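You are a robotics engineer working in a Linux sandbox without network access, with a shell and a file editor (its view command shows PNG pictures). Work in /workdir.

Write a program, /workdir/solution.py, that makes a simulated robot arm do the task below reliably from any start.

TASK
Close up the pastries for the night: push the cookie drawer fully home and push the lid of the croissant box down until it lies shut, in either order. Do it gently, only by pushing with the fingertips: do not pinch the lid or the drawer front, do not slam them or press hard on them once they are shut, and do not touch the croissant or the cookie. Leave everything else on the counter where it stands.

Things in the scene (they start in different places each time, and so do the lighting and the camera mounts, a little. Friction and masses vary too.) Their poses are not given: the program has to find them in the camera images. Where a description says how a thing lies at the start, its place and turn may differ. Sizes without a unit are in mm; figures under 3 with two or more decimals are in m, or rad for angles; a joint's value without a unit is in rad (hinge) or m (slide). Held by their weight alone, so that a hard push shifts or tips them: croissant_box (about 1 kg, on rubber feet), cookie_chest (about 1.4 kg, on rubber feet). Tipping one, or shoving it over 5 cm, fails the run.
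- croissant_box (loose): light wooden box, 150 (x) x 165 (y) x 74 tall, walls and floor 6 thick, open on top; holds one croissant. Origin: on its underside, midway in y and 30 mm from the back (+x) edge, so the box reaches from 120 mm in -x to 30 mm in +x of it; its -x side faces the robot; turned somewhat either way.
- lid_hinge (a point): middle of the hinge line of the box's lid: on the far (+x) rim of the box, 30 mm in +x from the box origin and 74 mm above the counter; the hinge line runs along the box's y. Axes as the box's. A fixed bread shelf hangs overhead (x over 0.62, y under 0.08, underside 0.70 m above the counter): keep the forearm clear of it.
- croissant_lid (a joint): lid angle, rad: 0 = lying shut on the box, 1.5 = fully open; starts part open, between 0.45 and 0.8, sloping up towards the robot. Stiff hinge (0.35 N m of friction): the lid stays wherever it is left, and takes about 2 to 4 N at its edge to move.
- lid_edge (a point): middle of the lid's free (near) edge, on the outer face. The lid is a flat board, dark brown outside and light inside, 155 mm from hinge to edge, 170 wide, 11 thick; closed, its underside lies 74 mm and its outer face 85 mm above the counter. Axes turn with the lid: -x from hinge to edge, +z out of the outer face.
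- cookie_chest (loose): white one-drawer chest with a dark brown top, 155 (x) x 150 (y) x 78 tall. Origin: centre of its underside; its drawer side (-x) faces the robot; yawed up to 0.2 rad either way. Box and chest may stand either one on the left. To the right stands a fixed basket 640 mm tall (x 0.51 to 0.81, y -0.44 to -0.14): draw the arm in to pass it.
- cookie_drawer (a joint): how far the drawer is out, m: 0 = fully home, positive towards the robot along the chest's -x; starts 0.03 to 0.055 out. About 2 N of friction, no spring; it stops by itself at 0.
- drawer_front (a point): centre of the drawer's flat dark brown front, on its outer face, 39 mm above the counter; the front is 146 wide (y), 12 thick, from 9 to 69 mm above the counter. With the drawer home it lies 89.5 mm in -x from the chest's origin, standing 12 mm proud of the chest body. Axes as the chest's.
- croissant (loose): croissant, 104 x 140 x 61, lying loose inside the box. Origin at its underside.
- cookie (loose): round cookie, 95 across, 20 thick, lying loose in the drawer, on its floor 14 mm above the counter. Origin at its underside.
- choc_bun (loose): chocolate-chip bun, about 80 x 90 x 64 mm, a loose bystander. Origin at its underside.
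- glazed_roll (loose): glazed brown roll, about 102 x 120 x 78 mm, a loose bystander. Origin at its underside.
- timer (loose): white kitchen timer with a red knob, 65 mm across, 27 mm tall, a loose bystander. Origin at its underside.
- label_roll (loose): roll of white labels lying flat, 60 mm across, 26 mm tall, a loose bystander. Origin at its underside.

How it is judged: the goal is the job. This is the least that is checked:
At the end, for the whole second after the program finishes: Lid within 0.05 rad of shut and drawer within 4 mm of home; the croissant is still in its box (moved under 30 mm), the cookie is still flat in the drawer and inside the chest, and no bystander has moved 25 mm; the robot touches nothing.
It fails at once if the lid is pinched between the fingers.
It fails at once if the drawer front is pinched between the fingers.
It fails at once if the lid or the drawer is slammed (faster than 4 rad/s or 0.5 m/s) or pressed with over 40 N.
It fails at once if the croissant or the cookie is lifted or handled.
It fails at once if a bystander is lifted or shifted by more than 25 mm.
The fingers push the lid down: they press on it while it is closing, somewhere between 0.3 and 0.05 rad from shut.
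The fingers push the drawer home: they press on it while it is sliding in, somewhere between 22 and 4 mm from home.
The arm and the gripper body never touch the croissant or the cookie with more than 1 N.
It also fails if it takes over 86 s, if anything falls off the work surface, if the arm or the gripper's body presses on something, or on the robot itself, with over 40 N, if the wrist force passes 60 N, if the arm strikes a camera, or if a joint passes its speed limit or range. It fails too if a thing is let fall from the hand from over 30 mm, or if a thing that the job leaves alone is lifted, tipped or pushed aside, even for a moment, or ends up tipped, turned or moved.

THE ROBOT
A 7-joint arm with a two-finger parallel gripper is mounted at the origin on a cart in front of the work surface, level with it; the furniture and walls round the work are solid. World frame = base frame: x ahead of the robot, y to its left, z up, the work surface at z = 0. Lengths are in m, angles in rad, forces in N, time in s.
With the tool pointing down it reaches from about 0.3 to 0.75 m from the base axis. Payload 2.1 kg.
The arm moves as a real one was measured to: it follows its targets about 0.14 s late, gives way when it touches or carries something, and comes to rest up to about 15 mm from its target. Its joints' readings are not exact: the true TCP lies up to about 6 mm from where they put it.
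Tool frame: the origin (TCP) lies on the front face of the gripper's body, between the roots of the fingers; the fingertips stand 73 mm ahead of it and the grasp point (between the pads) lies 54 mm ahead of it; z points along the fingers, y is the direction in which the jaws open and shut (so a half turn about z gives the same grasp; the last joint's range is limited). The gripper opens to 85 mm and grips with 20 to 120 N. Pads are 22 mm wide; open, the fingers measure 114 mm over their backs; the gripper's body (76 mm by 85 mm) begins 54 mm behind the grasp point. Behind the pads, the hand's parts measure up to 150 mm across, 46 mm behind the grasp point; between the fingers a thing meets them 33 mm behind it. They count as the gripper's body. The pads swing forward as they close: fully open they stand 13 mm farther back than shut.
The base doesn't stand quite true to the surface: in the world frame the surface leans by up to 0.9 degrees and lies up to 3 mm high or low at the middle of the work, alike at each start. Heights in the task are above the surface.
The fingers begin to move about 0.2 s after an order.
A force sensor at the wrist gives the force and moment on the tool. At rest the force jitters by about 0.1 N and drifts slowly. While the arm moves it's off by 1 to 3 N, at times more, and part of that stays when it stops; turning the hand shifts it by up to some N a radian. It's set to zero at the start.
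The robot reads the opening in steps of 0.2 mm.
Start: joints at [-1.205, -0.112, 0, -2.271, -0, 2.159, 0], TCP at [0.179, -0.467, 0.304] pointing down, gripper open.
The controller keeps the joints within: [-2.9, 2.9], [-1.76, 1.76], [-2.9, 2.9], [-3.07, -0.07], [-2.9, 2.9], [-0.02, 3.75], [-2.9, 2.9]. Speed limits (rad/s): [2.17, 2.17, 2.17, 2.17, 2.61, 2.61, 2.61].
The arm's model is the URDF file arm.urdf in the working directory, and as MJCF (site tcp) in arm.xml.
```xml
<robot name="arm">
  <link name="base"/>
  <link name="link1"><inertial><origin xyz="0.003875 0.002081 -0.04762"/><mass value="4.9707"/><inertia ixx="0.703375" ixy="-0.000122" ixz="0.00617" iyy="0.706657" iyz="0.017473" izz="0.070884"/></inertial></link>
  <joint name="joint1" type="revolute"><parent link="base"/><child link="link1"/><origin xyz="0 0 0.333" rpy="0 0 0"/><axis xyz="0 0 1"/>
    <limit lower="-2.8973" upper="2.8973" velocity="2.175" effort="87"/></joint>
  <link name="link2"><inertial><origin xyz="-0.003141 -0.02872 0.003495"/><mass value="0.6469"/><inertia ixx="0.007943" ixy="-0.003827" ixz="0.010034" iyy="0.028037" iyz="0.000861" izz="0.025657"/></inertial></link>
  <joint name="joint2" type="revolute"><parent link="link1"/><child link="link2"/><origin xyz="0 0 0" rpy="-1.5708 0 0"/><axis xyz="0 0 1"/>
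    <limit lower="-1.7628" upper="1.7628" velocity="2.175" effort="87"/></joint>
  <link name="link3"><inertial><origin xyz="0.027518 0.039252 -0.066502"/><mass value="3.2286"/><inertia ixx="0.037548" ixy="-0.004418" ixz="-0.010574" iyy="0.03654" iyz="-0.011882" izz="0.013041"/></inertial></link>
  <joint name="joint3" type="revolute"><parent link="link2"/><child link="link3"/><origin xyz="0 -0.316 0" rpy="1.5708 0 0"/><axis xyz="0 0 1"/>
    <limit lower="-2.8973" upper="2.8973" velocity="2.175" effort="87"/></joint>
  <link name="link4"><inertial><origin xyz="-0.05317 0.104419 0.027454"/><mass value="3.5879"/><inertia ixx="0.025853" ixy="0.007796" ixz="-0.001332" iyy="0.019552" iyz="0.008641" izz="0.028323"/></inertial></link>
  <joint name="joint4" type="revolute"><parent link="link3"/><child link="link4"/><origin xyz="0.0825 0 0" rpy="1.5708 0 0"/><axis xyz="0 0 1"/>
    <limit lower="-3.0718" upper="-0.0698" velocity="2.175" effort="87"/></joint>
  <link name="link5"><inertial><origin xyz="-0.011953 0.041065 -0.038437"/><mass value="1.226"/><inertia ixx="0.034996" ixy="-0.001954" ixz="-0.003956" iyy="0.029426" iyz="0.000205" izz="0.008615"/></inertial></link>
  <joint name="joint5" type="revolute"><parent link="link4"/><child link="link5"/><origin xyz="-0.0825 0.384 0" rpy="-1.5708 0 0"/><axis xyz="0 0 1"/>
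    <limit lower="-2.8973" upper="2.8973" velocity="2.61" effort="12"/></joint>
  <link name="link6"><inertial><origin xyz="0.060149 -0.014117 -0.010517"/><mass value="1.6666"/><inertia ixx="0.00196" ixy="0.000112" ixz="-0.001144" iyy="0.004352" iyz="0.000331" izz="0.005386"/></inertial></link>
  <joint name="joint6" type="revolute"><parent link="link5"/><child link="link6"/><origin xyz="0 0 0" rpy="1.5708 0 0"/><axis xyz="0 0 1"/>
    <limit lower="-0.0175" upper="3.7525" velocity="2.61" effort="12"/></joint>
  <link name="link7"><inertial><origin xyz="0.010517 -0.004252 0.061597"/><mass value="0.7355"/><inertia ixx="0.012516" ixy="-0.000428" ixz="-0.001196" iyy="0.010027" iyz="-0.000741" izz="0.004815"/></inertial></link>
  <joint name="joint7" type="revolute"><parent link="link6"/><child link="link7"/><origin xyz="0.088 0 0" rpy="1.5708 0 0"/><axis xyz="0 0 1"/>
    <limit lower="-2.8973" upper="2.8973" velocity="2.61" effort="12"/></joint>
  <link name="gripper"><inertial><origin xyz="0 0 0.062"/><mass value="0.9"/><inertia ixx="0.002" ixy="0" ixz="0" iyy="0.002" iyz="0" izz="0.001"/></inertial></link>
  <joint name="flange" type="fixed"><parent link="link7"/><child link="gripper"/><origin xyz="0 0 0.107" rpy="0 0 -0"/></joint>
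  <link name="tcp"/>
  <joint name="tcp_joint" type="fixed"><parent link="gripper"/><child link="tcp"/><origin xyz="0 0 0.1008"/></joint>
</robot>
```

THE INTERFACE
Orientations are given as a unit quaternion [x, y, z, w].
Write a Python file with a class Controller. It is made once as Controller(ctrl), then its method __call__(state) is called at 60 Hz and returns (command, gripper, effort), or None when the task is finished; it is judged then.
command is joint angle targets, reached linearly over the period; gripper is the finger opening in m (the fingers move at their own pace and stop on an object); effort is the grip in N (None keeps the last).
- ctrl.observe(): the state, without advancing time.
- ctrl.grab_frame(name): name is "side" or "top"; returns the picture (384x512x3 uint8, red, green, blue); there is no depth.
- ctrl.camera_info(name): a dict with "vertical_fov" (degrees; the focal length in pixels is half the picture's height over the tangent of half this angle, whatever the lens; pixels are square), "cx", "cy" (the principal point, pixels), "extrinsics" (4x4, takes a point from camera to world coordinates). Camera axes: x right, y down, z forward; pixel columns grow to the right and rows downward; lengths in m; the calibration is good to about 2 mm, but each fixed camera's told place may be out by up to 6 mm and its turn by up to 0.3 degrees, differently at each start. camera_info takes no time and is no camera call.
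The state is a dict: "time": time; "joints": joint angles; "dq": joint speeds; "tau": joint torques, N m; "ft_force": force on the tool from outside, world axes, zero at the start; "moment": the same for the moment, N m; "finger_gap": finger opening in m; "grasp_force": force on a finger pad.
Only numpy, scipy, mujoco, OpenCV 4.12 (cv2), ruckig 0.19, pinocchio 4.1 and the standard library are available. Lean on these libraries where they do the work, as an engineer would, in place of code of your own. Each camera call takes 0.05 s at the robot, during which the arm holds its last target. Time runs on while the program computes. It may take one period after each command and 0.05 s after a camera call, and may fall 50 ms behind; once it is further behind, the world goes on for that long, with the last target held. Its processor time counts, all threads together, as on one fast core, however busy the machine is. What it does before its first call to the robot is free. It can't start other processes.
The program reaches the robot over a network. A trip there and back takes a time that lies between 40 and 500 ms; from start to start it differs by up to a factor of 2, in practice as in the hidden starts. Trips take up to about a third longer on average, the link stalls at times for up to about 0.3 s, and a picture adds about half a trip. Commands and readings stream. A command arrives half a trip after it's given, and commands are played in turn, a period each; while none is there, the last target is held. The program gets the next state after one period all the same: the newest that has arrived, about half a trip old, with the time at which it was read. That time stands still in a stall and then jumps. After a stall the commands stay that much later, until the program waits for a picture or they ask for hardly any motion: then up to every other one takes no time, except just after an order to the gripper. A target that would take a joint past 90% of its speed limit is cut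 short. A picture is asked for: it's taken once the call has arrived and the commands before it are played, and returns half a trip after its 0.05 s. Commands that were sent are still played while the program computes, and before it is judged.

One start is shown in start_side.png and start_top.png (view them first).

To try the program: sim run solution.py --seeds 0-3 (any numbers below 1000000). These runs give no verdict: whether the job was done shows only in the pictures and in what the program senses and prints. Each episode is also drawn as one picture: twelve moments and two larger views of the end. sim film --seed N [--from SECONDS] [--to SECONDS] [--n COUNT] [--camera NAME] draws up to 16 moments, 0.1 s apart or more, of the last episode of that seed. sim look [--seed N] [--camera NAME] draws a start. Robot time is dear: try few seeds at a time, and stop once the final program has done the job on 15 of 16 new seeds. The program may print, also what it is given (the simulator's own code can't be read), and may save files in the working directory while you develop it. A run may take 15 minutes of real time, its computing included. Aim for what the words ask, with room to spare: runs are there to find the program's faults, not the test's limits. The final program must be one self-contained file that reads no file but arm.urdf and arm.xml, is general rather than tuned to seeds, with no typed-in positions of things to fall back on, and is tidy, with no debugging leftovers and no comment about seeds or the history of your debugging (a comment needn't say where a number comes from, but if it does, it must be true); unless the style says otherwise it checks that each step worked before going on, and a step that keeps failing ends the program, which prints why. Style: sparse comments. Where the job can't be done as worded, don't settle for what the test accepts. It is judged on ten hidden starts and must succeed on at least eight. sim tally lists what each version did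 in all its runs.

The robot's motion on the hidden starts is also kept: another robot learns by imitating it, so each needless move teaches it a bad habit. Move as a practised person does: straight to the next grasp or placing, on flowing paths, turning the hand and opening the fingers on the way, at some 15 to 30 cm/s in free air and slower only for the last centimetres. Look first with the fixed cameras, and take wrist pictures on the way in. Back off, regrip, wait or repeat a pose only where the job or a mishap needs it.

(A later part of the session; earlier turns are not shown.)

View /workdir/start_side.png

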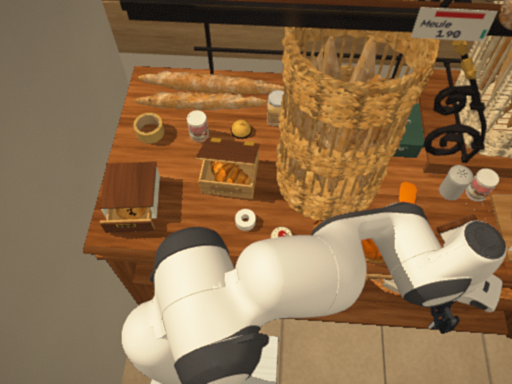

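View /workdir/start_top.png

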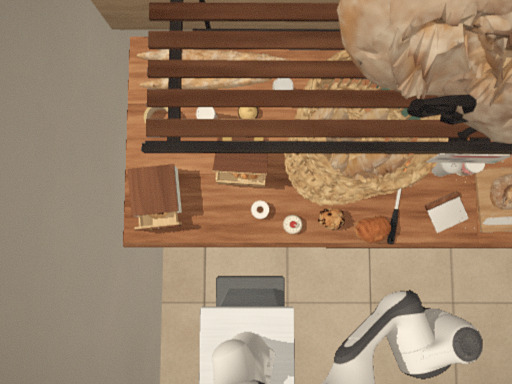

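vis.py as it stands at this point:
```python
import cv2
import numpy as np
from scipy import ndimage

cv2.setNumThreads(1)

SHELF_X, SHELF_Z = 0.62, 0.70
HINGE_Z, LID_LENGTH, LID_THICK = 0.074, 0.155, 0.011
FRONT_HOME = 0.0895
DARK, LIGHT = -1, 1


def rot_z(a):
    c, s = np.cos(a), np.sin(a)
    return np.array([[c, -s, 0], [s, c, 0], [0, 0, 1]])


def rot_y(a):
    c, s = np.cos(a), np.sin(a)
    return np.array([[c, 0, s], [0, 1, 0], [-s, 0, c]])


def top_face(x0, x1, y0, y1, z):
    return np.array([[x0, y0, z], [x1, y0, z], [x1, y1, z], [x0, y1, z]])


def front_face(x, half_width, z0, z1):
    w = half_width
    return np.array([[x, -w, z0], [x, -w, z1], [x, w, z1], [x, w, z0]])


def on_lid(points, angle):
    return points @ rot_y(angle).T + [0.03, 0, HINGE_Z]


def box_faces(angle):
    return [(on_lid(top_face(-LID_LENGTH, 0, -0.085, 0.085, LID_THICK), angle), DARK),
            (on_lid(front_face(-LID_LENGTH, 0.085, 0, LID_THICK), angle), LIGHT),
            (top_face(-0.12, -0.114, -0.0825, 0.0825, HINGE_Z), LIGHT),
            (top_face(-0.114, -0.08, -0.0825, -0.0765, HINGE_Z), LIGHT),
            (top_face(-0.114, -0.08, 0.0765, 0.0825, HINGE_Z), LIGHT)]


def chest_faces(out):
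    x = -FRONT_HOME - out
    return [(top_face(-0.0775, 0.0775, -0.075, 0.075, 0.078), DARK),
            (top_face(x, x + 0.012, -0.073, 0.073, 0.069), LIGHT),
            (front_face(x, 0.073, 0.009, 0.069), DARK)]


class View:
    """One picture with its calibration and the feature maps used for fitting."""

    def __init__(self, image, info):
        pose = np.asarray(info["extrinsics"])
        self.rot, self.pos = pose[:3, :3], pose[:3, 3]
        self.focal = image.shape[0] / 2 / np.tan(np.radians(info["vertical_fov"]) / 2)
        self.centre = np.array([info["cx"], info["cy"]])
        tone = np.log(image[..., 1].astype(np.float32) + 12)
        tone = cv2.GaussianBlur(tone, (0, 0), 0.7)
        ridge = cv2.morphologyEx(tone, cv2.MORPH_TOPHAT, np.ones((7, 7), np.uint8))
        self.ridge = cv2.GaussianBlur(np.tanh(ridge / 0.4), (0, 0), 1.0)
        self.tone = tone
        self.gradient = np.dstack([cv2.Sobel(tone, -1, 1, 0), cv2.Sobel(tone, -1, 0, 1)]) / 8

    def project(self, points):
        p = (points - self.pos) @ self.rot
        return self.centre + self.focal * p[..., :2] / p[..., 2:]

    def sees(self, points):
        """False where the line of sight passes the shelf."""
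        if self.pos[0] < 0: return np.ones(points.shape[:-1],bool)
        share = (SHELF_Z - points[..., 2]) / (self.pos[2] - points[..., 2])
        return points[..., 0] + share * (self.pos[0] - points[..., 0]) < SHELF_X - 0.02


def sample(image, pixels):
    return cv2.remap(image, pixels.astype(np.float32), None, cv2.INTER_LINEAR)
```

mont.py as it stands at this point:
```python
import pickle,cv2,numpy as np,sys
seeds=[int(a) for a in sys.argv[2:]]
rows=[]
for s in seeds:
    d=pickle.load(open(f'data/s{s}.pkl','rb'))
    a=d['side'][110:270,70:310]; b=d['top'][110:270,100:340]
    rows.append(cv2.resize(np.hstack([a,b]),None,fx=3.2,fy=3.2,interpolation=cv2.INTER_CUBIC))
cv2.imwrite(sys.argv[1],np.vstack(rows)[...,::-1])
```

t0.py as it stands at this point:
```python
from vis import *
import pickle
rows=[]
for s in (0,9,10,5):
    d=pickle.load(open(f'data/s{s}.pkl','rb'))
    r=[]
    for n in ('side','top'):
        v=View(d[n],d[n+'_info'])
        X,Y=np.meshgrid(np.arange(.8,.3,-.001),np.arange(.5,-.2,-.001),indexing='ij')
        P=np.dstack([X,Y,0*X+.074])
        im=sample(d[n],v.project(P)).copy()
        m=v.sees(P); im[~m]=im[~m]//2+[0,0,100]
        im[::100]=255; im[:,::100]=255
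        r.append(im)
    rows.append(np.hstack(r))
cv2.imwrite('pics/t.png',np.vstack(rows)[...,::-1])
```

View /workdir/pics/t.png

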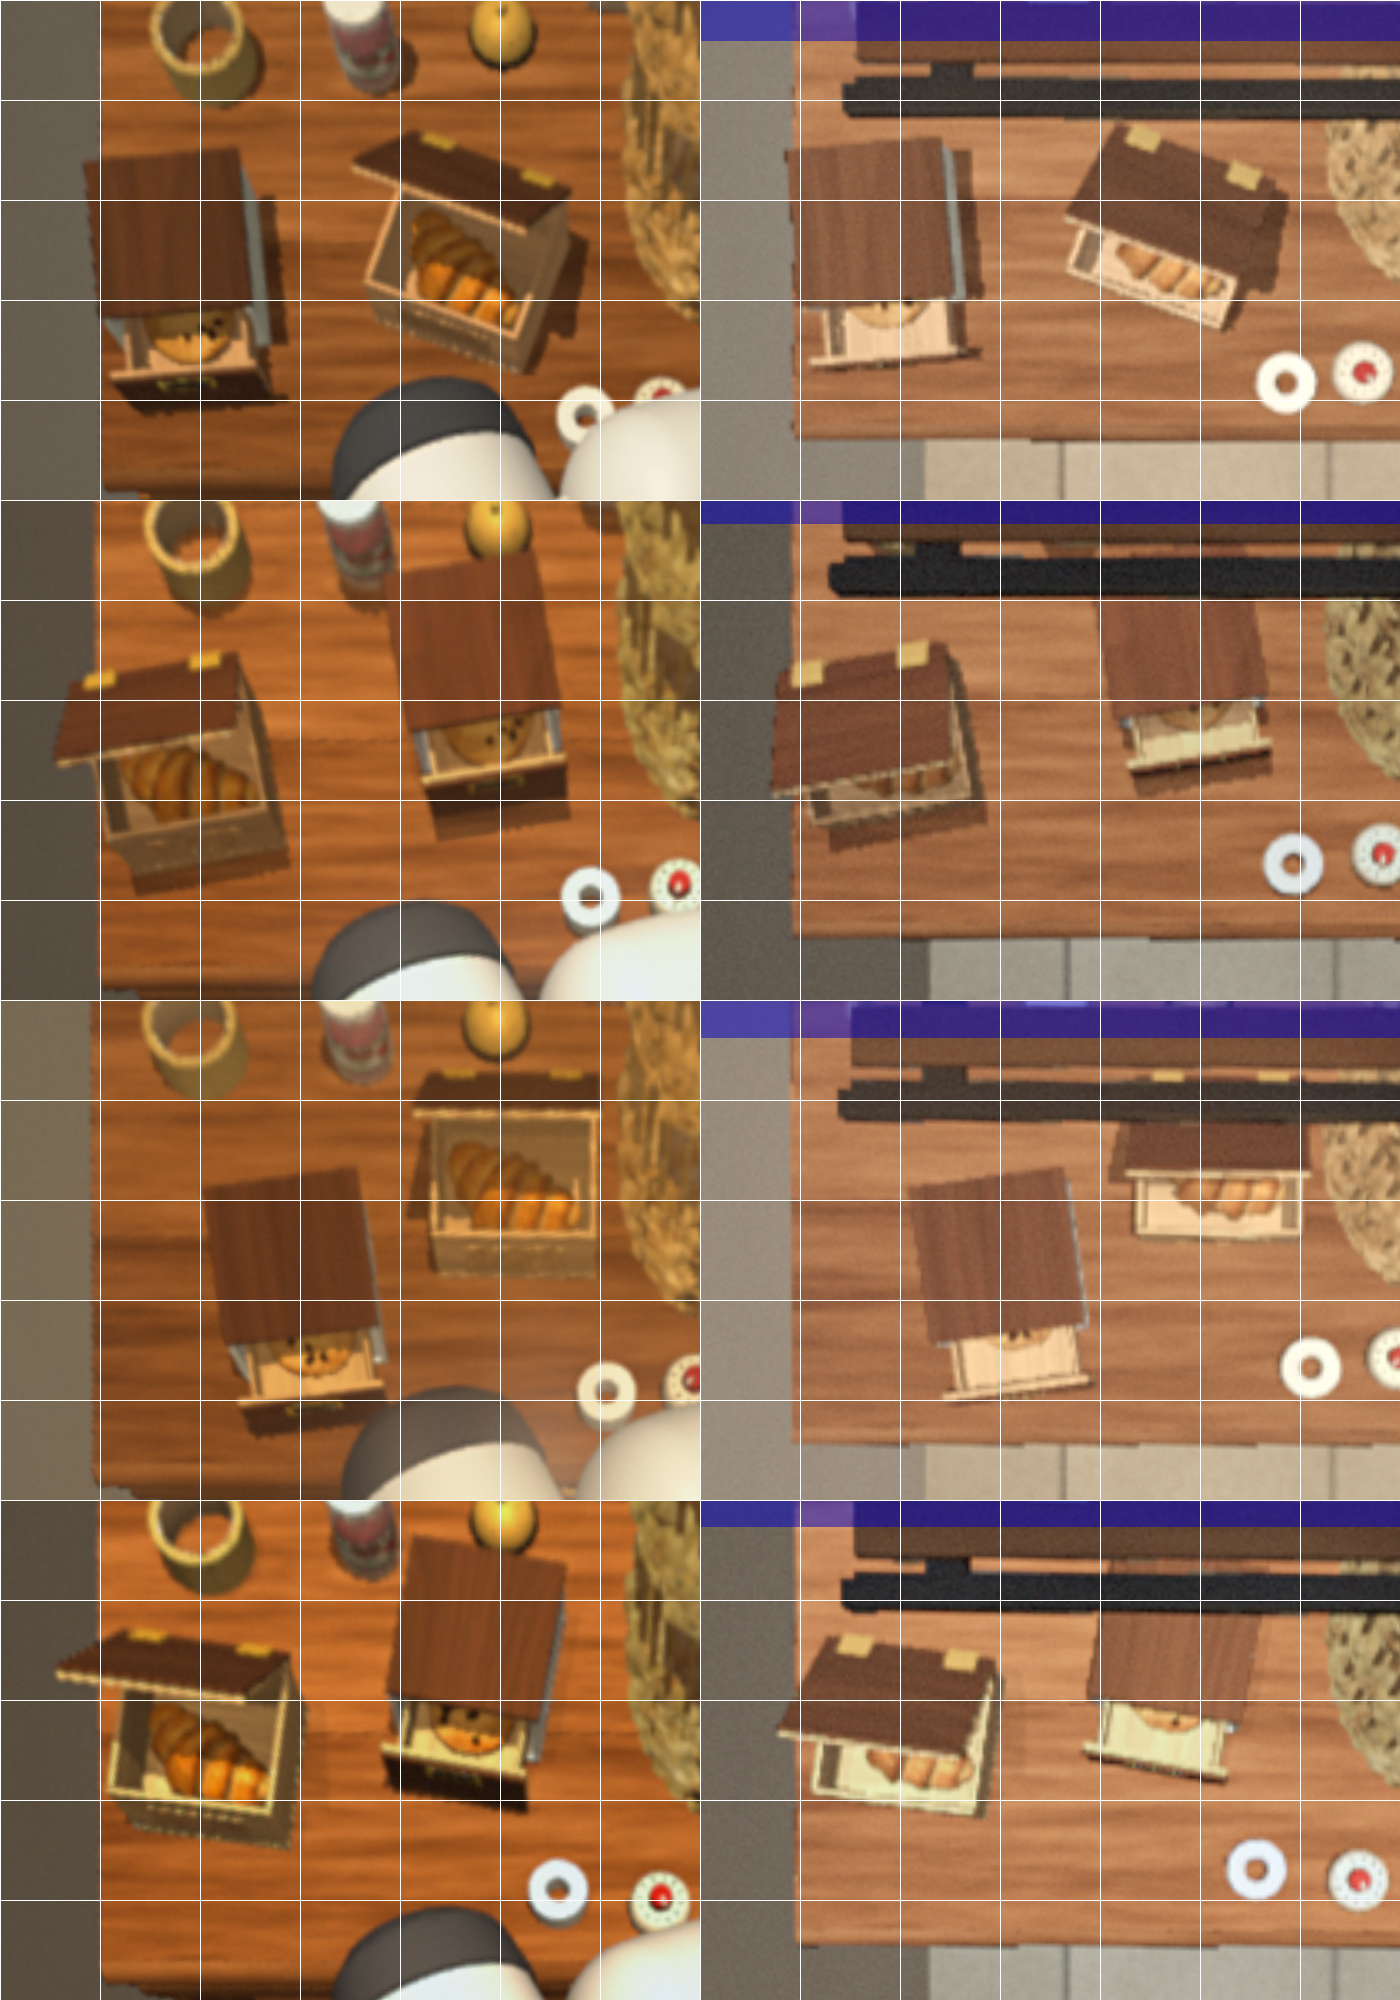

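```bash
cd /workdir; cat > vis.py <<'E'
from collections import namedtuple

import cv2
import numpy as np

cv2.setNumThreads(1)

HINGE = np.array([0.03, 0, 0.074])
LID_LENGTH, LID_THICK = 0.155, 0.011
FRONT_HOME = 0.0895
RAIL_X, RAIL_Z = 0.545, 0.70  # front rail of the shelf, as it shows in the pictures
DARK, LIGHT = -1, 1
CELL = 0.005
GRID_X, GRID_Y = np.arange(0.25, 0.90, CELL), np.arange(-0.25, 0.60, CELL)
BORDER = 32


def rot_y(a):
    c, s = np.cos(a), np.sin(a)
    return np.array([[c, 0, s], [0, 1, 0], [-s, 0, c]])


def rot_z(a):
    c, s = np.cos(a), np.sin(a)
    return np.array([[c, -s, 0], [s, c, 0], [0, 0, 1]])


def top_face(x0, x1, y0, y1, z):
    return np.array([[x0, y0, z], [x1, y0, z], [x1, y1, z], [x0, y1, z]])


def front_face(x, w, z0, z1):
    return np.array([[x, -w, z0], [x, -w, z1], [x, w, z1], [x, w, z0]])


def on_lid(points, angle):
    return np.asarray(points) @ rot_y(angle).T + HINGE


def box_faces(angle):
    return np.array([on_lid(top_face(-LID_LENGTH, 0, -0.085, 0.085, LID_THICK), angle),
                     on_lid(front_face(-LID_LENGTH, 0.085, 0, LID_THICK), angle),
                     top_face(-0.12, -0.114, -0.0825, 0.0825, HINGE[2]),
                     top_face(-0.114, -0.075, -0.0825, -0.0765, HINGE[2]),
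                     top_face(-0.114, -0.075, 0.0765, 0.0825, HINGE[2])])


def chest_faces(out):
    x = -FRONT_HOME - out
    return np.array([top_face(-0.0775, 0.0775, -0.075, 0.075, 0.078),
                     top_face(x, x + 0.012, -0.073, 0.073, 0.069),
                     front_face(x, 0.073, 0.009, 0.069)])


class Model:
    """A jointed thing as dark and light faces, their corners anticlockwise from outside."""

    def __init__(self, name, faces, shades, yaws, joints):
        self.name, self.faces, self.yaws, self.joints = name, faces, yaws, joints
        self.shades = np.array(shades)
        quads = faces(joints[0])
        lengths = np.linalg.norm(np.roll(quads, -1, 1) - quads, axis=2)
        counts = np.round(lengths / 0.012).astype(int)
        rows = [(f, e, (k + 0.5) / n) for (f, e), n in np.ndenumerate(counts) for k in range(n)]
        self.face, self.edge, self.along = (np.array(c) for c in zip(*rows))
        self.probes = {(yaw, joint): self.make_probes(yaw, joint) for yaw in yaws for joint in joints}

    def outline(self, yaw, joint):
        """Points along the faces' edges, with the edges' directions and the faces' normals."""
        quads = self.faces(joint) @ rot_z(yaw).T
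        sides = np.roll(quads, -1, 1) - quads
        normals = np.cross(sides[:, 0], sides[:, 1])
        side = sides[self.face, self.edge]
        return quads[self.face, self.edge] + self.along[:, None] * side, unit(side), unit(normals)[self.face]

    def make_probes(self, yaw, joint):
        """Weighted grid cells (map, z, x, y) that should look dark or like a light strip."""
        points, tangents, normals = self.outline(yaw, joint)
        inward = 0.008 * np.cross(normals, tangents)
        dark = (self.shades[self.face] == DARK) & (np.arange(len(points)) % 2 == 0)
        light = self.shades[self.face] == LIGHT
        probes = []
        for kind, weight, where in ((0, 1, (points + inward)[dark]), (0, -1, (points - inward)[dark]),
                                    (1, 1, (points + 0.4 * inward)[light][::2])):
            for x, y, z in np.round(where / [CELL, CELL, 2 * CELL]).astype(int).tolist():
                probes.append((kind, weight, max(z, 0), x + BORDER, y + BORDER))
        return probes


def unit(v):
    return v / np.linalg.norm(v, axis=-1, keepdims=True)


class View:
    """One picture with its calibration and the feature maps used for fitting."""

    def __init__(self, image, info):
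        pose = np.asarray(info["extrinsics"])
        self.rot, self.pos = pose[:3, :3], pose[:3, 3]
        self.focal = image.shape[0] / 2 / np.tan(np.radians(info["vertical_fov"]) / 2)
        self.centre = np.array([info["cx"], info["cy"]])
        tone = cv2.GaussianBlur(np.log(image[..., 1].astype(np.float32) + 12), (0, 0), 0.7)
        self.gradient = np.dstack([cv2.Sobel(tone, -1, 1, 0), cv2.Sobel(tone, -1, 0, 1)]) / 8
        x, y = np.meshgrid(GRID_X, GRID_Y, indexing="ij")
        layers = np.array([np.dstack([x, y, np.full_like(x, z)]) for z in np.arange(24) * 2 * CELL])
        pixels, seen = self.project(layers), self.sees(layers)
        counter = np.median(sample(tone, pixels[0])[BORDER:-BORDER, BORDER:-BORDER])
        strips = cv2.morphologyEx(tone, cv2.MORPH_TOPHAT, np.ones((7, 7), np.uint8))
        maps = np.tanh((counter - tone) / 0.4), 2 * cv2.GaussianBlur(np.tanh(strips / 0.4), (0, 0), 1.0)
        self.volume = np.array([[sample(m, p) * s for p, s in zip(pixels, seen)] for m in maps])

    def project(self, points):
        p = (points - self.pos) @ self.rot
        return self.centre + self.focal * p[..., :2] / p[..., 2:]

    def sees(self, points):
        """False where the shelf is in the line of sight."""
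        share = (RAIL_Z - points[..., 2]) / (self.pos[2] - points[..., 2])
        return points[..., 0] + share * (self.pos[0] - points[..., 0]) < RAIL_X

    def edge_match(self, model, yaw, joint, places):
        """How well the model's edges lie on the picture's, for each of several places."""
        points, tangents, normals = model.outline(yaw, joint)
        middle = points + places.mean(0)
        facing = np.sum(normals * unit(self.pos - middle), 1) > 0.15
        weight = model.shades[model.face] * (facing & self.sees(middle))
        along = unit(self.project(middle + 0.001 * tangents) - self.project(middle))
        g = sample(self.gradient, self.project(points + places[:, None]))
        inward = g[..., 0] * along[:, 1] - g[..., 1] * along[:, 0]
        return np.tanh(inward / 0.15) @ weight / len(weight)


def sample(image, pixels):
    return cv2.remap(image, pixels.astype(np.float32), None, cv2.INTER_LINEAR)


Fit = namedtuple("Fit", "score place yaw joint")


def candidates(model, views, count=3):
    """The best few places in an exhaustive coarse search."""
    volume = sum(v.volume for v in views)
    nx, ny = len(GRID_X) - 2 * BORDER, len(GRID_Y) - 2 * BORDER
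    scores = np.zeros((len(model.probes), nx, ny), np.float32)
    for score, probes in zip(scores, model.probes.values()):
        for kind, weight, z, x, y in probes:
            (np.add if weight > 0 else np.subtract)(score, volume[kind, z, x:x + nx, y:y + ny], out=score)
    for _ in range(count):
        k, i, j = np.unravel_index(scores.argmax(), scores.shape)
        yield Fit(scores[k,i,j], np.array([GRID_X[i + BORDER], GRID_Y[j + BORDER], 0]), *list(model.probes)[k])
        scores[:, max(i - 4, 0):i + 5, max(j - 4, 0):j + 5] = -np.inf


def refine(model, views, fit):
    """Pattern search on the edges; each camera gets its own shift, as their calibrations differ."""
    places = [fit.place] * len(views)
    yaw, joint = fit.yaw, fit.joint
    steps = np.array([[i, j, 0] for i in range(-3, 4) for j in range(-3, 4)])
    for scale in (1, 0.6, 0.3, 0.15):
        d_yaw, d_joint = 0.06 * scale, 0.6 * scale * (model.joints[1] - model.joints[0])
        grids = [p + 0.003 * scale * steps for p in places]
        trials = []
        for a in (yaw - d_yaw, yaw, yaw + d_yaw):
            for b in (joint - d_joint, joint, joint + d_joint):
                matches = [v.edge_match(model, a, b, g) for v, g in zip(views, grids)]
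                trials.append((np.mean([m.max() for m in matches]), a, b,
                               [g[m.argmax()] for g, m in zip(grids, matches)]))
        score, yaw, joint, places = max(trials, key=lambda t: t[0])
    global last; last=places
    return Fit(score, np.mean(places, 0), yaw, joint)

BOX = Model("croissant box", box_faces, (DARK, LIGHT, LIGHT, LIGHT, LIGHT), np.arange(-0.9, 0.91, 0.1), np.linspace(0.45, 0.8, 5))
CHEST = Model("cookie chest", chest_faces, (DARK, LIGHT, DARK), np.arange(-0.2, 0.21, 0.1), np.linspace(0.03, 0.055, 4))
E
cat > t1.py <<'E'
import vis
from vis import *
import pickle,time,sys
np.set_printoptions(precision=3,suppress=True)
tiles=[]
for s in range(14):
    d=pickle.load(open(f'data/s{s}.pkl','rb'))
    t=time.process_time()
    views=[View(d[n],d[n+'_info']) for n in ('side','top')]
    t1=time.process_time()-t
    ims=[cv2.resize(d[n],None,fx=2,fy=2,interpolation=cv2.INTER_CUBIC) for n in ('side','top')]
    for m in (BOX,CHEST):
        R=[]
        t=time.process_time()
        cs=list(candidates(m,views)); t2=time.process_time()-t
        for c in cs:
            R.append((refine(m,views,c),vis.last,c))
        f,pl,c=max(R,key=lambda r:r[0].score)
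        print(s,m.name[:5],f.place[:2],'%.3f %.3f'%(f.yaw,f.joint),'diff',(pl[0]-pl[1])[:2],np.array([r[0].score for r in R]),np.array([r[2].score for r in R]).round(),'t %.2f %.2f %.2f'%(t1,t2,time.process_time()-t))
        for v,im,p in zip(views,ims,pl):
            for q in m.faces(f.joint)@rot_z(f.yaw).T+p:
                cv2.polylines(im,[((v.project(q)*2+.5)*16).astype(np.int32)],True,(0,255,255),1,cv2.LINE_AA,4)
    tiles.append(np.hstack([ims[0][240:500,150:560],ims[1][260:520,200:610]]))
cv2.imwrite('pics/t.png',np.vstack([np.hstack(tiles[i:i+2]) for i in range(0,14,2)])[...,::-1])
E
OPENBLAS_NUM_THREADS=1 python t1.py
```

View /workdir/pics/t.png

```text
0 crois [0.602 0.019] -0.367 0.797 diff [-0.015  0.003] [0.418 0.483 0.36 ] [89. 72. 68.] t 0.79 0.10 0.44
0 cooki [0.569 0.329] 0.082 0.046 diff [-0.013  0.003] [0.547 0.441 0.365] [62. 45. 41.] t 0.79 0.02 0.34
1 crois [0.584 0.311] 0.300 0.442 diff [ 0.004 -0.012] [0.674 0.407 0.393] [102.  69.  69.] t 0.39 0.10 0.50
1 cooki [0.584 0.033] -0.042 0.045 diff [ 0.003 -0.008] [0.53  0.457 0.317] [67. 47. 38.] t 0.39 0.02 0.32
2 crois [0.617 0.043] -0.051 0.662 diff [0.001 0.007] [0.659 0.401 0.392] [110.  84.  81.] t 0.23 0.08 0.48
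2 cooki [0.505 0.279] -0.182 0.041 diff [0.002 0.008] [0.434 0.291 0.294] [56. 50. 46.] t 0.23 0.02 0.30
3 crois [0.637 0.047] 0.142 0.701 diff [0.001 0.002] [0.636 0.493 0.376] [98. 73. 63.] t 0.32 0.09 0.48
3 cooki [0.545 0.294] -0.033 0.051 diff [0.002 0.003] [0.455 0.406 0.303] [58. 51. 41.] t 0.32 0.02 0.35
4 crois [0.647 0.037] 0.018 0.625 diff [ 0.001 -0.   ] [0.617 0.373 0.44 ] [104.  73.  67.] t 0.20 0.08 0.43
4 cooki [0.538 0.295] -0.133 0.049 diff [-0.002 -0.   ] [0.291 0.415 0.313] [51. 51. 49.] t 0.20 0.02 0.36
5 crois [0.615 0.293] -0.149 0.784 diff [0.    0.004] [0.691 0.466 0.405] [105.  78.  76.] t 0.21 0.08 0.41
5 cooki [0.664 0.025] -0.182 0.039 diff [-0.001 -0.002] [0.459 0.32  0.268] [67. 47. 42.] t 0.21 0.02 0.33
6 crois [0.618 0.04 ] -0.082 0.474 diff [0.007 0.006] [0.499 0.426 0.145] [84. 72. 58.] t 0.24 0.10 0.50
6 cooki [0.514 0.234] -0.091 0.027 diff [0.006 0.007] [0.435 0.411 0.318] [55. 49. 43.] t 0.24 0.02 0.32
7 crois [0.572 0.314] 0.073 0.596 diff [-0.003  0.004] [0.578 0.411 0.372] [88. 68. 64.] t 0.31 0.09 0.44
7 cooki [0.623 0.115] 0.118 0.031 diff [-0.005  0.008] [0.439 0.361 0.269] [64. 55. 41.] t 0.31 0.01 0.18
8 crois [ 0.67  -0.015] 0.149 0.606 diff [-0.    -0.006] [0.628 0.396 0.348] [100.  76.  71.] t 0.16 0.04 0.22
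8 cooki [0.508 0.234] -0.060 0.034 diff [-0.002 -0.006] [0.408 0.328 0.317] [55. 49. 47.] t 0.16 0.01 0.17
9 crois [0.603 0.333] 0.173 0.558 diff [-0.013  0.004] [0.485 0.324 0.264] [73. 62. 59.] t 0.18 0.07 0.31
9 cooki [0.66  0.025] 0.164 0.036 diff [-0.014  0.005] [0.462 0.42  0.198] [59. 39. 38.] t 0.18 0.02 0.22
10 crois [ 0.685 -0.017] -0.009 0.773 diff [-0.002  0.006] [0.58  0.364 0.394] [78. 59. 55.] t 0.14 0.06 0.33
10 cooki [0.542 0.206] 0.133 0.049 diff [-0.003  0.007] [0.483 0.304 0.354] [56. 38. 37.] t 0.14 0.01 0.19
11 crois [0.605 0.018] -0.651 0.656 diff [0.015 0.005] [0.574 0.433 0.332] [72. 60. 57.] t 0.15 0.05 0.23
11 cooki [0.512 0.303] -0.151 0.036 diff [0.012 0.007] [0.465 0.387 0.428] [52. 40. 36.] t 0.15 0.01 0.17
12 crois [0.609 0.306] -0.267 0.736 diff [-0.006  0.   ] [0.644 0.441 0.418] [95. 79. 65.] t 0.47 0.09 0.44
12 cooki [0.618 0.104] -0.160 0.024 diff [-0.004  0.   ] [0.514 0.405 0.26 ] [71. 59. 42.] t 0.47 0.02 0.30
13 crois [0.576 0.01 ] 0.251 0.649 diff [-0.009 -0.001] [0.55  0.383 0.363] [84. 67. 62.] t 0.22 0.09 0.43
13 cooki [0.578 0.227] -0.160 0.044 diff [-0.01  -0.001] [0.414 0.373 0.274] [47. 35. 33.] t 0.22 0.02 0.30
```

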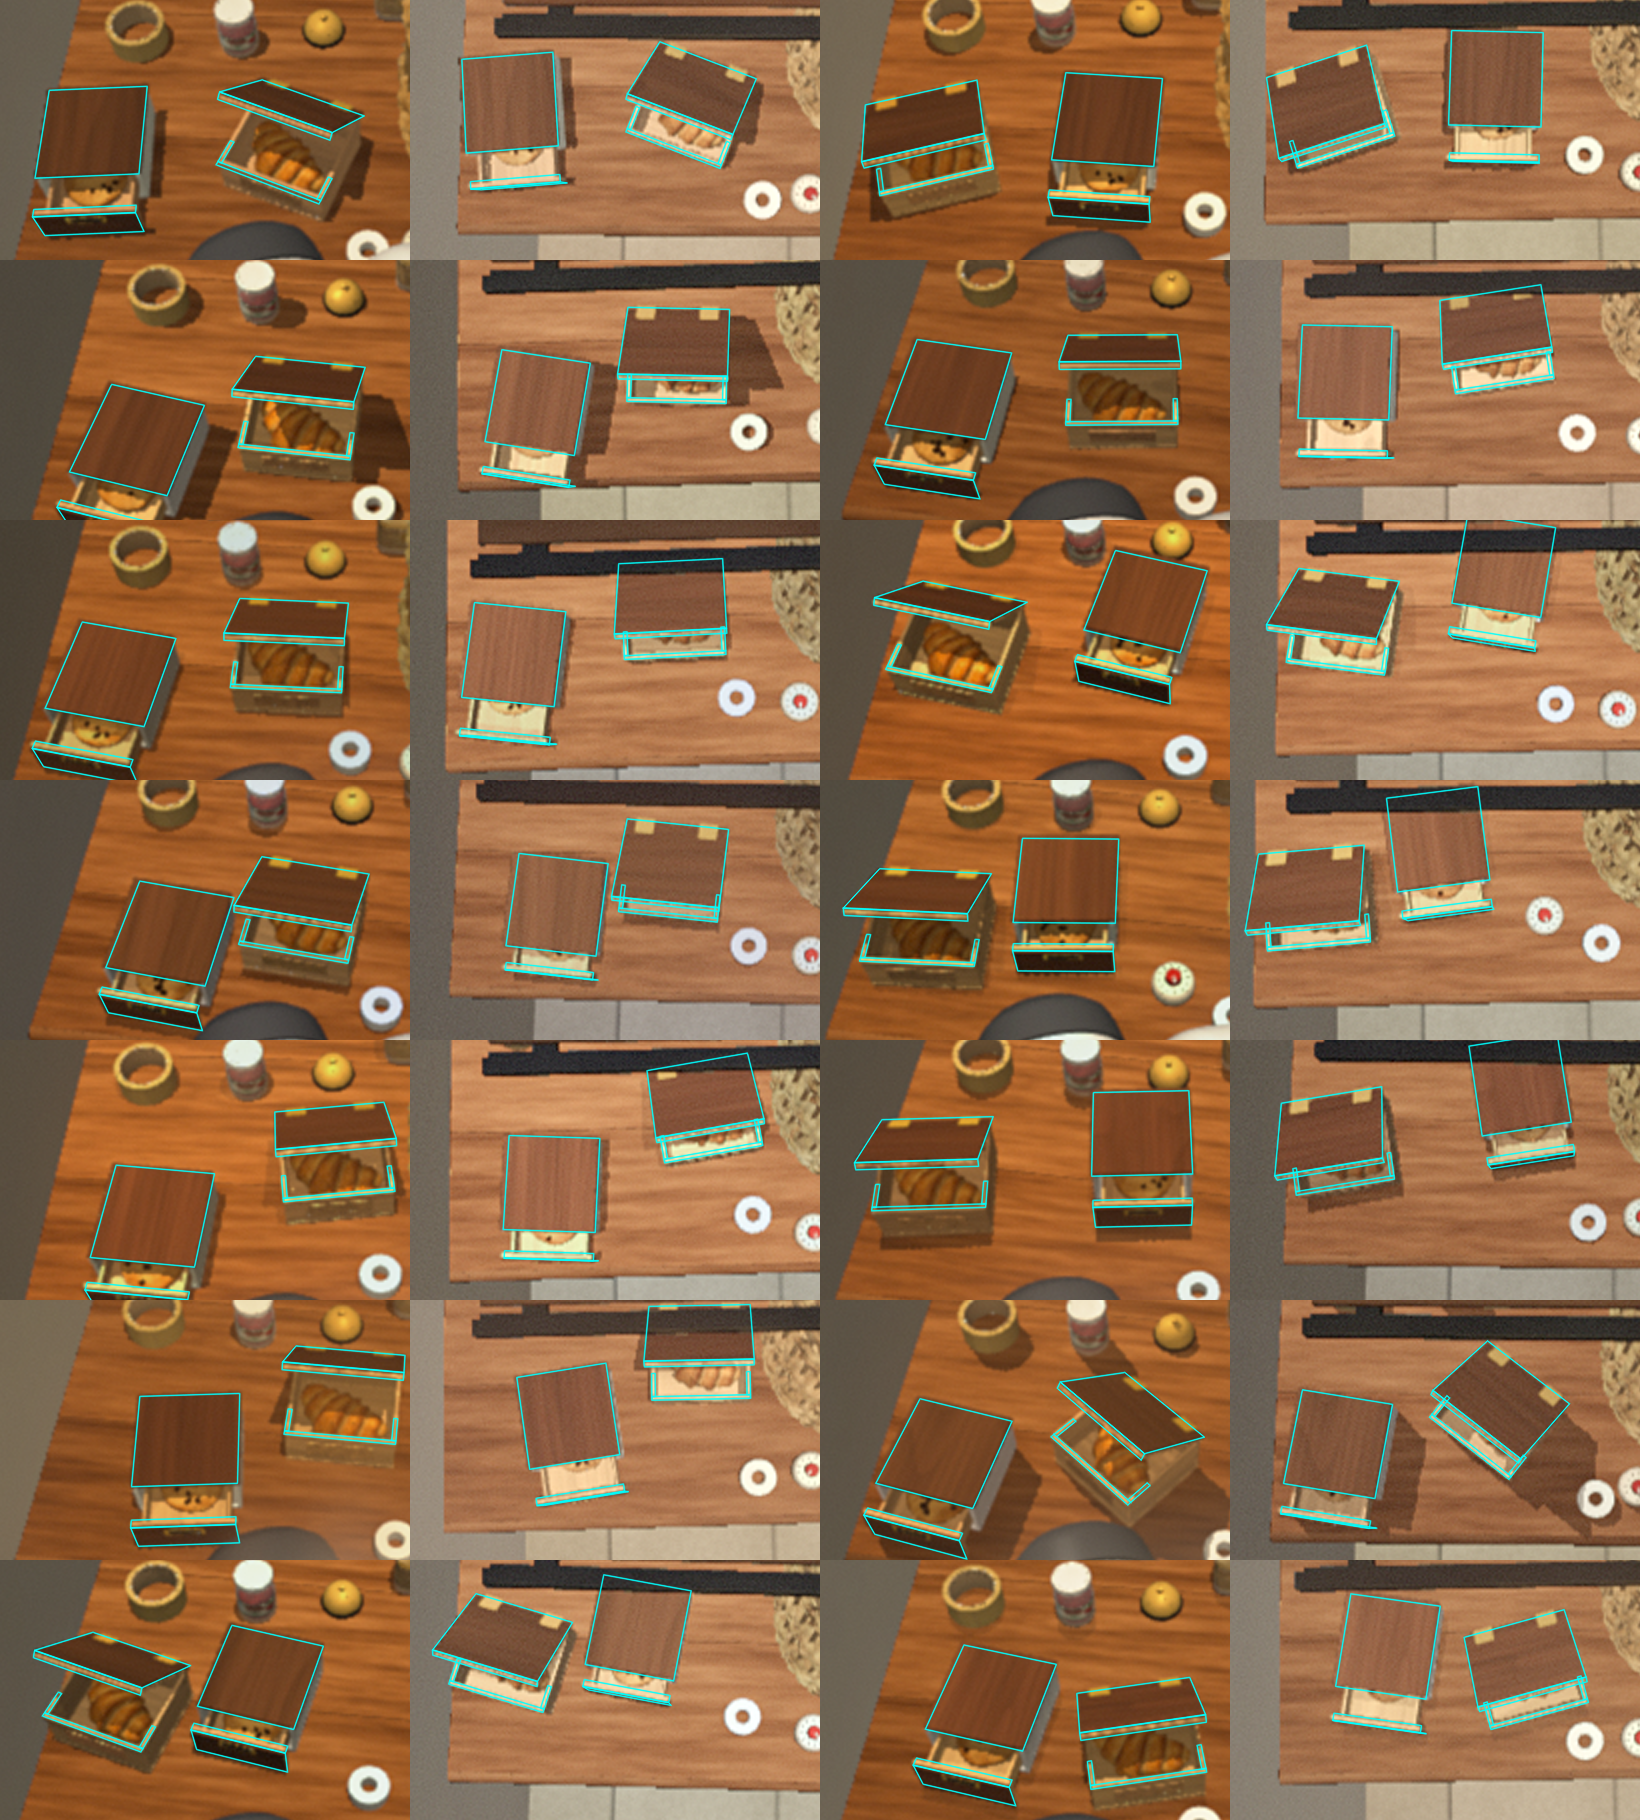

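```bash
cd /workdir; cat > t2.py <<'E'
import vis
from vis import *
import pickle
np.set_printoptions(precision=2,suppress=True,linewidth=200)
offs=np.arange(-8,8.1,.5)*1e-3
acc={}
for s in range(14):
    d=pickle.load(open(f'data/s{s}.pkl','rb'))
    views=[View(d[n],d[n+'_info']) for n in ('side','top')]
    for m in (BOX,CHEST):
        R=[(refine(m,views,c),vis.last) for c in candidates(m,views)]
        f,pl=max(R,key=lambda r:r[0].score)
        P,T,N=m.outline(f.yaw,f.joint)
        for k,(v,p) in enumerate(zip(views,pl)):
            out=-np.cross(N,T); M=P+p
            al=unit(v.project(M+.001*T)-v.project(M))
            g=sample(v.gradient,v.project(M+offs[:,None,None]*out))
            sc=(g[...,0]*al[:,1]-g[...,1]*al[:,0])*m.shades[m.face]*v.sees(M)
            for fa,e in set(zip(m.face,m.edge)):
                acc.setdefault((m.name,int(fa),int(e),k),[]).append(sc[:,(m.face==fa)&(m.edge==e)].mean(1))
for k in sorted(acc):
    a=np.array(acc[k]); print(k,'%.1f mm  %.2f'%(offs[a.mean(0).argmax()]*1e3,a.mean(0).max()),offs[a.argmax(1)]*1e3)
E
OPENBLAS_NUM_THREADS=1 python t2.py
```

```text
('cookie chest', 0, 0, 0) 2.5 mm  0.13 [3.  2.  2.5 0.5 1.5 4.  0.5 2.5 2.  2.5 2.5 2.  3.  2.5]
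('cookie chest', 0, 0, 1) 1.0 mm  0.08 [ 1.5 -0.5  1.   0.   1.   8.   0.5  0.   0.5  5.   2.   1.   3.5  0.5]
('cookie chest', 0, 1, 0) 5.0 mm  0.12 [4.  3.5 4.  3.  4.5 8.  6.  7.5 3.5 6.  3.  5.  5.  5.5]
('cookie chest', 0, 1, 1) 4.0 mm  0.05 [ 4.5  1.5  8.   3.   3.  -8.   8.  -8.   5.  -8.   2.5  4.5 -8.   7. ]
('cookie chest', 0, 2, 0) 4.0 mm  0.09 [2.5 2.  5.5 5.5 6.5 4.  8.  5.5 6.5 4.5 3.  7.  4.  6. ]
('cookie chest', 0, 2, 1) 7.5 mm  0.05 [ 7.   8.   8.  -0.5  2.   2.5 -6.   8.   8.   3.   4.   6.5  4.   8. ]
('cookie chest', 0, 3, 0) 2.0 mm  0.11 [1.5 2.  2.5 5.5 2.  1.  1.5 0.5 5.5 1.5 3.5 2.5 0.5 1.5]
('cookie chest', 0, 3, 1) 0.5 mm  0.14 [ 3.   8.  -1.5  0.5  2.  -0.5  2.5 -0.5  1.5  0.   0.5  3.   1.5 -2. ]
('cookie chest', 1, 0, 0) -1.5 mm  0.19 [ 1.5  2.  -2.5 -2.  -3.5  0.  -1.5 -0.5 -2.   1.   1.5  0.  -2.5  0.5]
('cookie chest', 1, 0, 1) -3.5 mm  0.19 [-1.5 -3.  -4.  -3.5 -4.5  3.  -3.5 -4.5 -4.   2.  -2.  -2.  -1.  -3. ]
('cookie chest', 1, 1, 0) 0.5 mm  0.11 [ 0.5  0.   3.   2.5  1.5  1.   0.5  1.5  1.  -0.5  8.   0.5  0.5  4.5]
('cookie chest', 1, 1, 1) -1.5 mm  0.04 [-1.  -0.5 -1.5 -2.  -2.5 -1.  -1.   8.  -2.5  8.  -2.  -0.5  1.  -2. ]
('cookie chest', 1, 2, 0) 2.5 mm  0.14 [ 0.  -0.5  3.   4.   4.5  2.   5.5  0.   4.5 -0.5  0.   4.   2.   3. ]
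('cookie chest', 1, 2, 1) 4.0 mm  0.11 [ 2.5  4.   6.   3.5  8.  -3.   4.5  5.5  5.5 -2.5  2.5  4.   1.   4. ]
('cookie chest', 1, 3, 0) -1.0 mm  0.37 [-2.  -0.5 -2.  -2.  -2.  -0.5 -1.5  0.  -2.5 -0.5 -2.5 -2.   1.  -1.5]
('cookie chest', 1, 3, 1) -1.0 mm  0.28 [-0.5 -0.5 -2.5 -2.  -1.5  1.  -1.   0.  -1.5  1.  -2.  -0.5 -0.5 -1.5]
('cookie chest', 2, 0, 0) -1.0 mm  0.21 [-0.5 -1.  -2.  -1.5 -0.5 -1.5 -1.  -1.  -2.  -1.   0.  -1.  -1.  -0.5]
('cookie chest', 2, 0, 1) -8.0 mm  0.09 [-8.  -8.  -8.  -8.  -8.  -7.  -8.  -1.  -8.   1.5 -8.  -8.  -8.  -8. ]
('cookie chest', 2, 1, 0) 2.0 mm  0.37 [ 3.5  1.   4.5  4.   4.5  1.5  2.5  0.   5.   1.   4.5  4.5 -2.   2.5]
('cookie chest', 2, 1, 1) -6.0 mm  0.27 [ 7.   8.  -8.   7.5 -7.5 -7.5 -1.  -0.5  7.5 -8.   8.   1.5  4.5  7.5]
('cookie chest', 2, 2, 0) 1.0 mm  0.20 [-0.5 -1.   3.5  0.5  4.5  1.   4.5  0.   2.  -1.5  1.   3.5  1.5  2. ]
('cookie chest', 2, 2, 1) 8.0 mm  -0.14 [8. 8. 8. 8. 8. 5. 8. 8. 8. 0. 8. 8. 8. 8.]
('cookie chest', 2, 3, 0) 5.0 mm  0.20 [ 8.   1.5  4.5  5.5  8.   6.   0.   5.   4.5  0.5  5.  -1.   5.   6.5]
('cookie chest', 2, 3, 1) 8.0 mm  -0.15 [ 8.   8.   8.   6.   8.   8.   8.   8.  -1.5  8.   8.   8.   8.   7. ]
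('croissant box', 0, 0, 0) 0.5 mm  0.14 [ 0.  -1.   0.5  0.   0.   0.5  0.   2.   0.   0.5  0.5  3.   1.5  0. ]
('croissant box', 0, 0, 1) 1.5 mm  0.08 [ 7.  -1.   4.5  1.   3.   0.5  3.   5.5  3.5  1.   0.  -0.5  2.   0. ]
('croissant box', 0, 1, 0) -8.0 mm  0.10 [-5.  -3.  -8.  -8.  -8.  -8.  -6.5 -8.  -8.  -8.  -8.  -2.  -8.  -5. ]
('croissant box', 0, 1, 1) -2.0 mm  0.05 [ 2.  -1.5 -2.5 -8.  -8.  -3.5 -1.5 -2.  -8.  -5.  -8.  -2.5 -3.  -1. ]
('croissant box', 0, 2, 0) 0.0 mm  0.14 [ 2.  -0.5 -0.5 -0.5 -0.5  1.5 -0.5  2.5  0.   1.   0.   1.5  1.   0. ]
('croissant box', 0, 2, 1) 0.0 mm  0.12 [-0.5  1.   0.  -0.5  0.5  0.   0.   1.5  0.5  1.5  0.  -1.   0.   1. ]
('croissant box', 0, 3, 0) 1.5 mm  0.27 [ 3.5  1.   2.   7.   3.   3.   0.5  1.   2.5 -0.5  8.   1.5  2.5  2. ]
('croissant box', 0, 3, 1) 0.0 mm  0.22 [ 3.  -1.5 -0.5  1.   0.  -0.5 -0.5  0.   0.  -2.   1.5  0.   0.   0. ]
('croissant box', 1, 0, 0) 1.0 mm  0.10 [ 0.   5.5  7.5 -2.5  1.   2.5  8.  -1.   0.5 -7.  -0.5  0.5  0.   1.5]
('croissant box', 1, 0, 1) -0.5 mm  0.11 [ 1.5  8.   2.  -1.5 -2.5 -2.  -3.   1.5 -2.   2.5  1.   5.  -0.5 -5.5]
('croissant box', 1, 1, 0) -1.0 mm  0.28 [-1.  -0.5 -0.5 -2.  -1.  -1.   0.  -0.5 -1.   0.  -2.  -1.  -1.  -1. ]
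('croissant box', 1, 1, 1) 0.0 mm  0.22 [-2.5  2.5  0.5 -1.   0.   0.5  1.   0.   0.   2.  -1.   0.   0.   0. ]
('croissant box', 1, 2, 0) 0.5 mm  0.08 [-1.   0.  -1.   0.   1.   1.5  4.5  1.   1.  -2.5 -1.   0.5 -3.   1.5]
('croissant box', 1, 2, 1) 1.0 mm  0.07 [ 8.  -4.5  1.5  0.  -3.  -0.5  4.5  2.  -1.   1.5 -1.   1.5 -3.5  3. ]
('croissant box', 1, 3, 0) -1.5 mm  0.16 [-1.5 -3.  -1.5 -0.5 -1.  -1.5 -1.5 -2.  -1.  -2.5 -1.  -1.  -1.  -2. ]
('croissant box', 1, 3, 1) 1.0 mm  0.07 [ 3.5  1.5  1.   0.5  1.5  0.5  8.   1.   1.5 -0.5  0.   0.5  0.   0.5]
('croissant box', 2, 1, 0) 2.0 mm  0.15 [ 8.   2.   1.5  1.   2.   2.   1.5  2.   2.  -2.   1.5  2.   2.   3. ]
('croissant box', 2, 1, 1) 2.5 mm  0.03 [3.  2.  8.  8.  3.  8.  8.  2.  8.  7.  8.  2.5 2.5 1. ]
('croissant box', 2, 3, 0) 1.0 mm  0.18 [-5.5  1.5  1.5  0.5  1.5  1.   2.   1.5  1.5  5.   1.   1.   1.   0.5]
('croissant box', 2, 3, 1) 1.0 mm  0.21 [-1.5  2.   1.5  1.5  1.5  0.5  0.5  1.   1.5  3.5  1.   1.   0.   0.5]
('croissant box', 3, 0, 0) 1.5 mm  0.23 [0.5 1.5 2.5 2.  1.  2.  2.  1.  1.5 0.5 1.  1.  2.5 1.5]
('croissant box', 3, 0, 1) 1.0 mm  0.22 [ 2.   1.   1.   1.  -0.5  0.5 -1.5  0.   1.5  1.   1.   1.   1.5  1. ]
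('croissant box', 3, 1, 0) -3.0 mm  0.03 [ 8.  -8.  -8.  -4.   0.   2.   0.  -2.5 -2.  -0.5  6.5 -1.5 -0.5 -3. ]
('croissant box', 3, 1, 1) -1.0 mm  0.06 [ 8.   8.   2.5  5.5 -3.  -5.  -3.5 -8.  -2.5 -3.5  4.5 -6.5 -8.  -4.5]
('croissant box', 3, 2, 0) 1.5 mm  0.15 [2.  1.5 2.  1.  2.  2.  0.5 1.  1.  8.  0.5 6.5 1.5 0.5]
('croissant box', 3, 2, 1) 2.0 mm  0.04 [ 3.5  2.   6.5  8.   3.5  8.   7.   2.   1.   1.5  0.   2.5  8.  -0.5]
('croissant box', 3, 3, 0) 7.0 mm  0.17 [-1.5  5.5  5.   7.   6.5  7.   6.   7.   8.   8.   7.5  8.   5.5  7. ]
('croissant box', 3, 3, 1) 6.5 mm  0.16 [3.  6.5 5.5 6.5 7.  3.  7.5 7.5 7.  8.  7.  7.5 4.5 7.5]
('croissant box', 4, 0, 0) 1.0 mm  0.20 [2.  1.5 2.  1.  1.  1.  0.5 1.5 0.5 0.5 1.  0.  1.5 1. ]
('croissant box', 4, 0, 1) 0.0 mm  0.14 [ 1.5  0.5  0.   0.  -1.   1.   0.   0.5 -1.   0.5 -0.5 -0.5  0.5 -2.5]
('croissant box', 4, 1, 0) -3.0 mm  0.02 [-3.5 -7.5  7.5 -3.   5.5  6.   1.  -8.  -2.   6.   7.5 -3.5 -8.  -3. ]
('croissant box', 4, 1, 1) -2.0 mm  0.08 [ 8.  -8.  -1.   6.  -2.   8.   7.  -8.  -2.  -7.5  4.5 -8.   0.  -4. ]
('croissant box', 4, 2, 0) 1.5 mm  0.19 [2.  0.  2.5 1.5 1.5 1.5 0.5 1.  1.5 1.5 1.  3.5 1.5 1.5]
('croissant box', 4, 2, 1) 1.5 mm  0.12 [1.5 0.5 1.  2.  2.  1.5 1.  2.5 2.  2.  1.  3.  1.5 3. ]
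('croissant box', 4, 3, 0) 7.5 mm  0.15 [1.5 5.5 8.  5.5 8.  8.  6.5 6.  8.  8.  7.  8.  6.5 6. ]
('croissant box', 4, 3, 1) 6.5 mm  0.14 [ 5.   8.   8.   8.   5.5  6.5 -5.5  6.5  7.   6.5  7.   7.   6.5  6. ]
```

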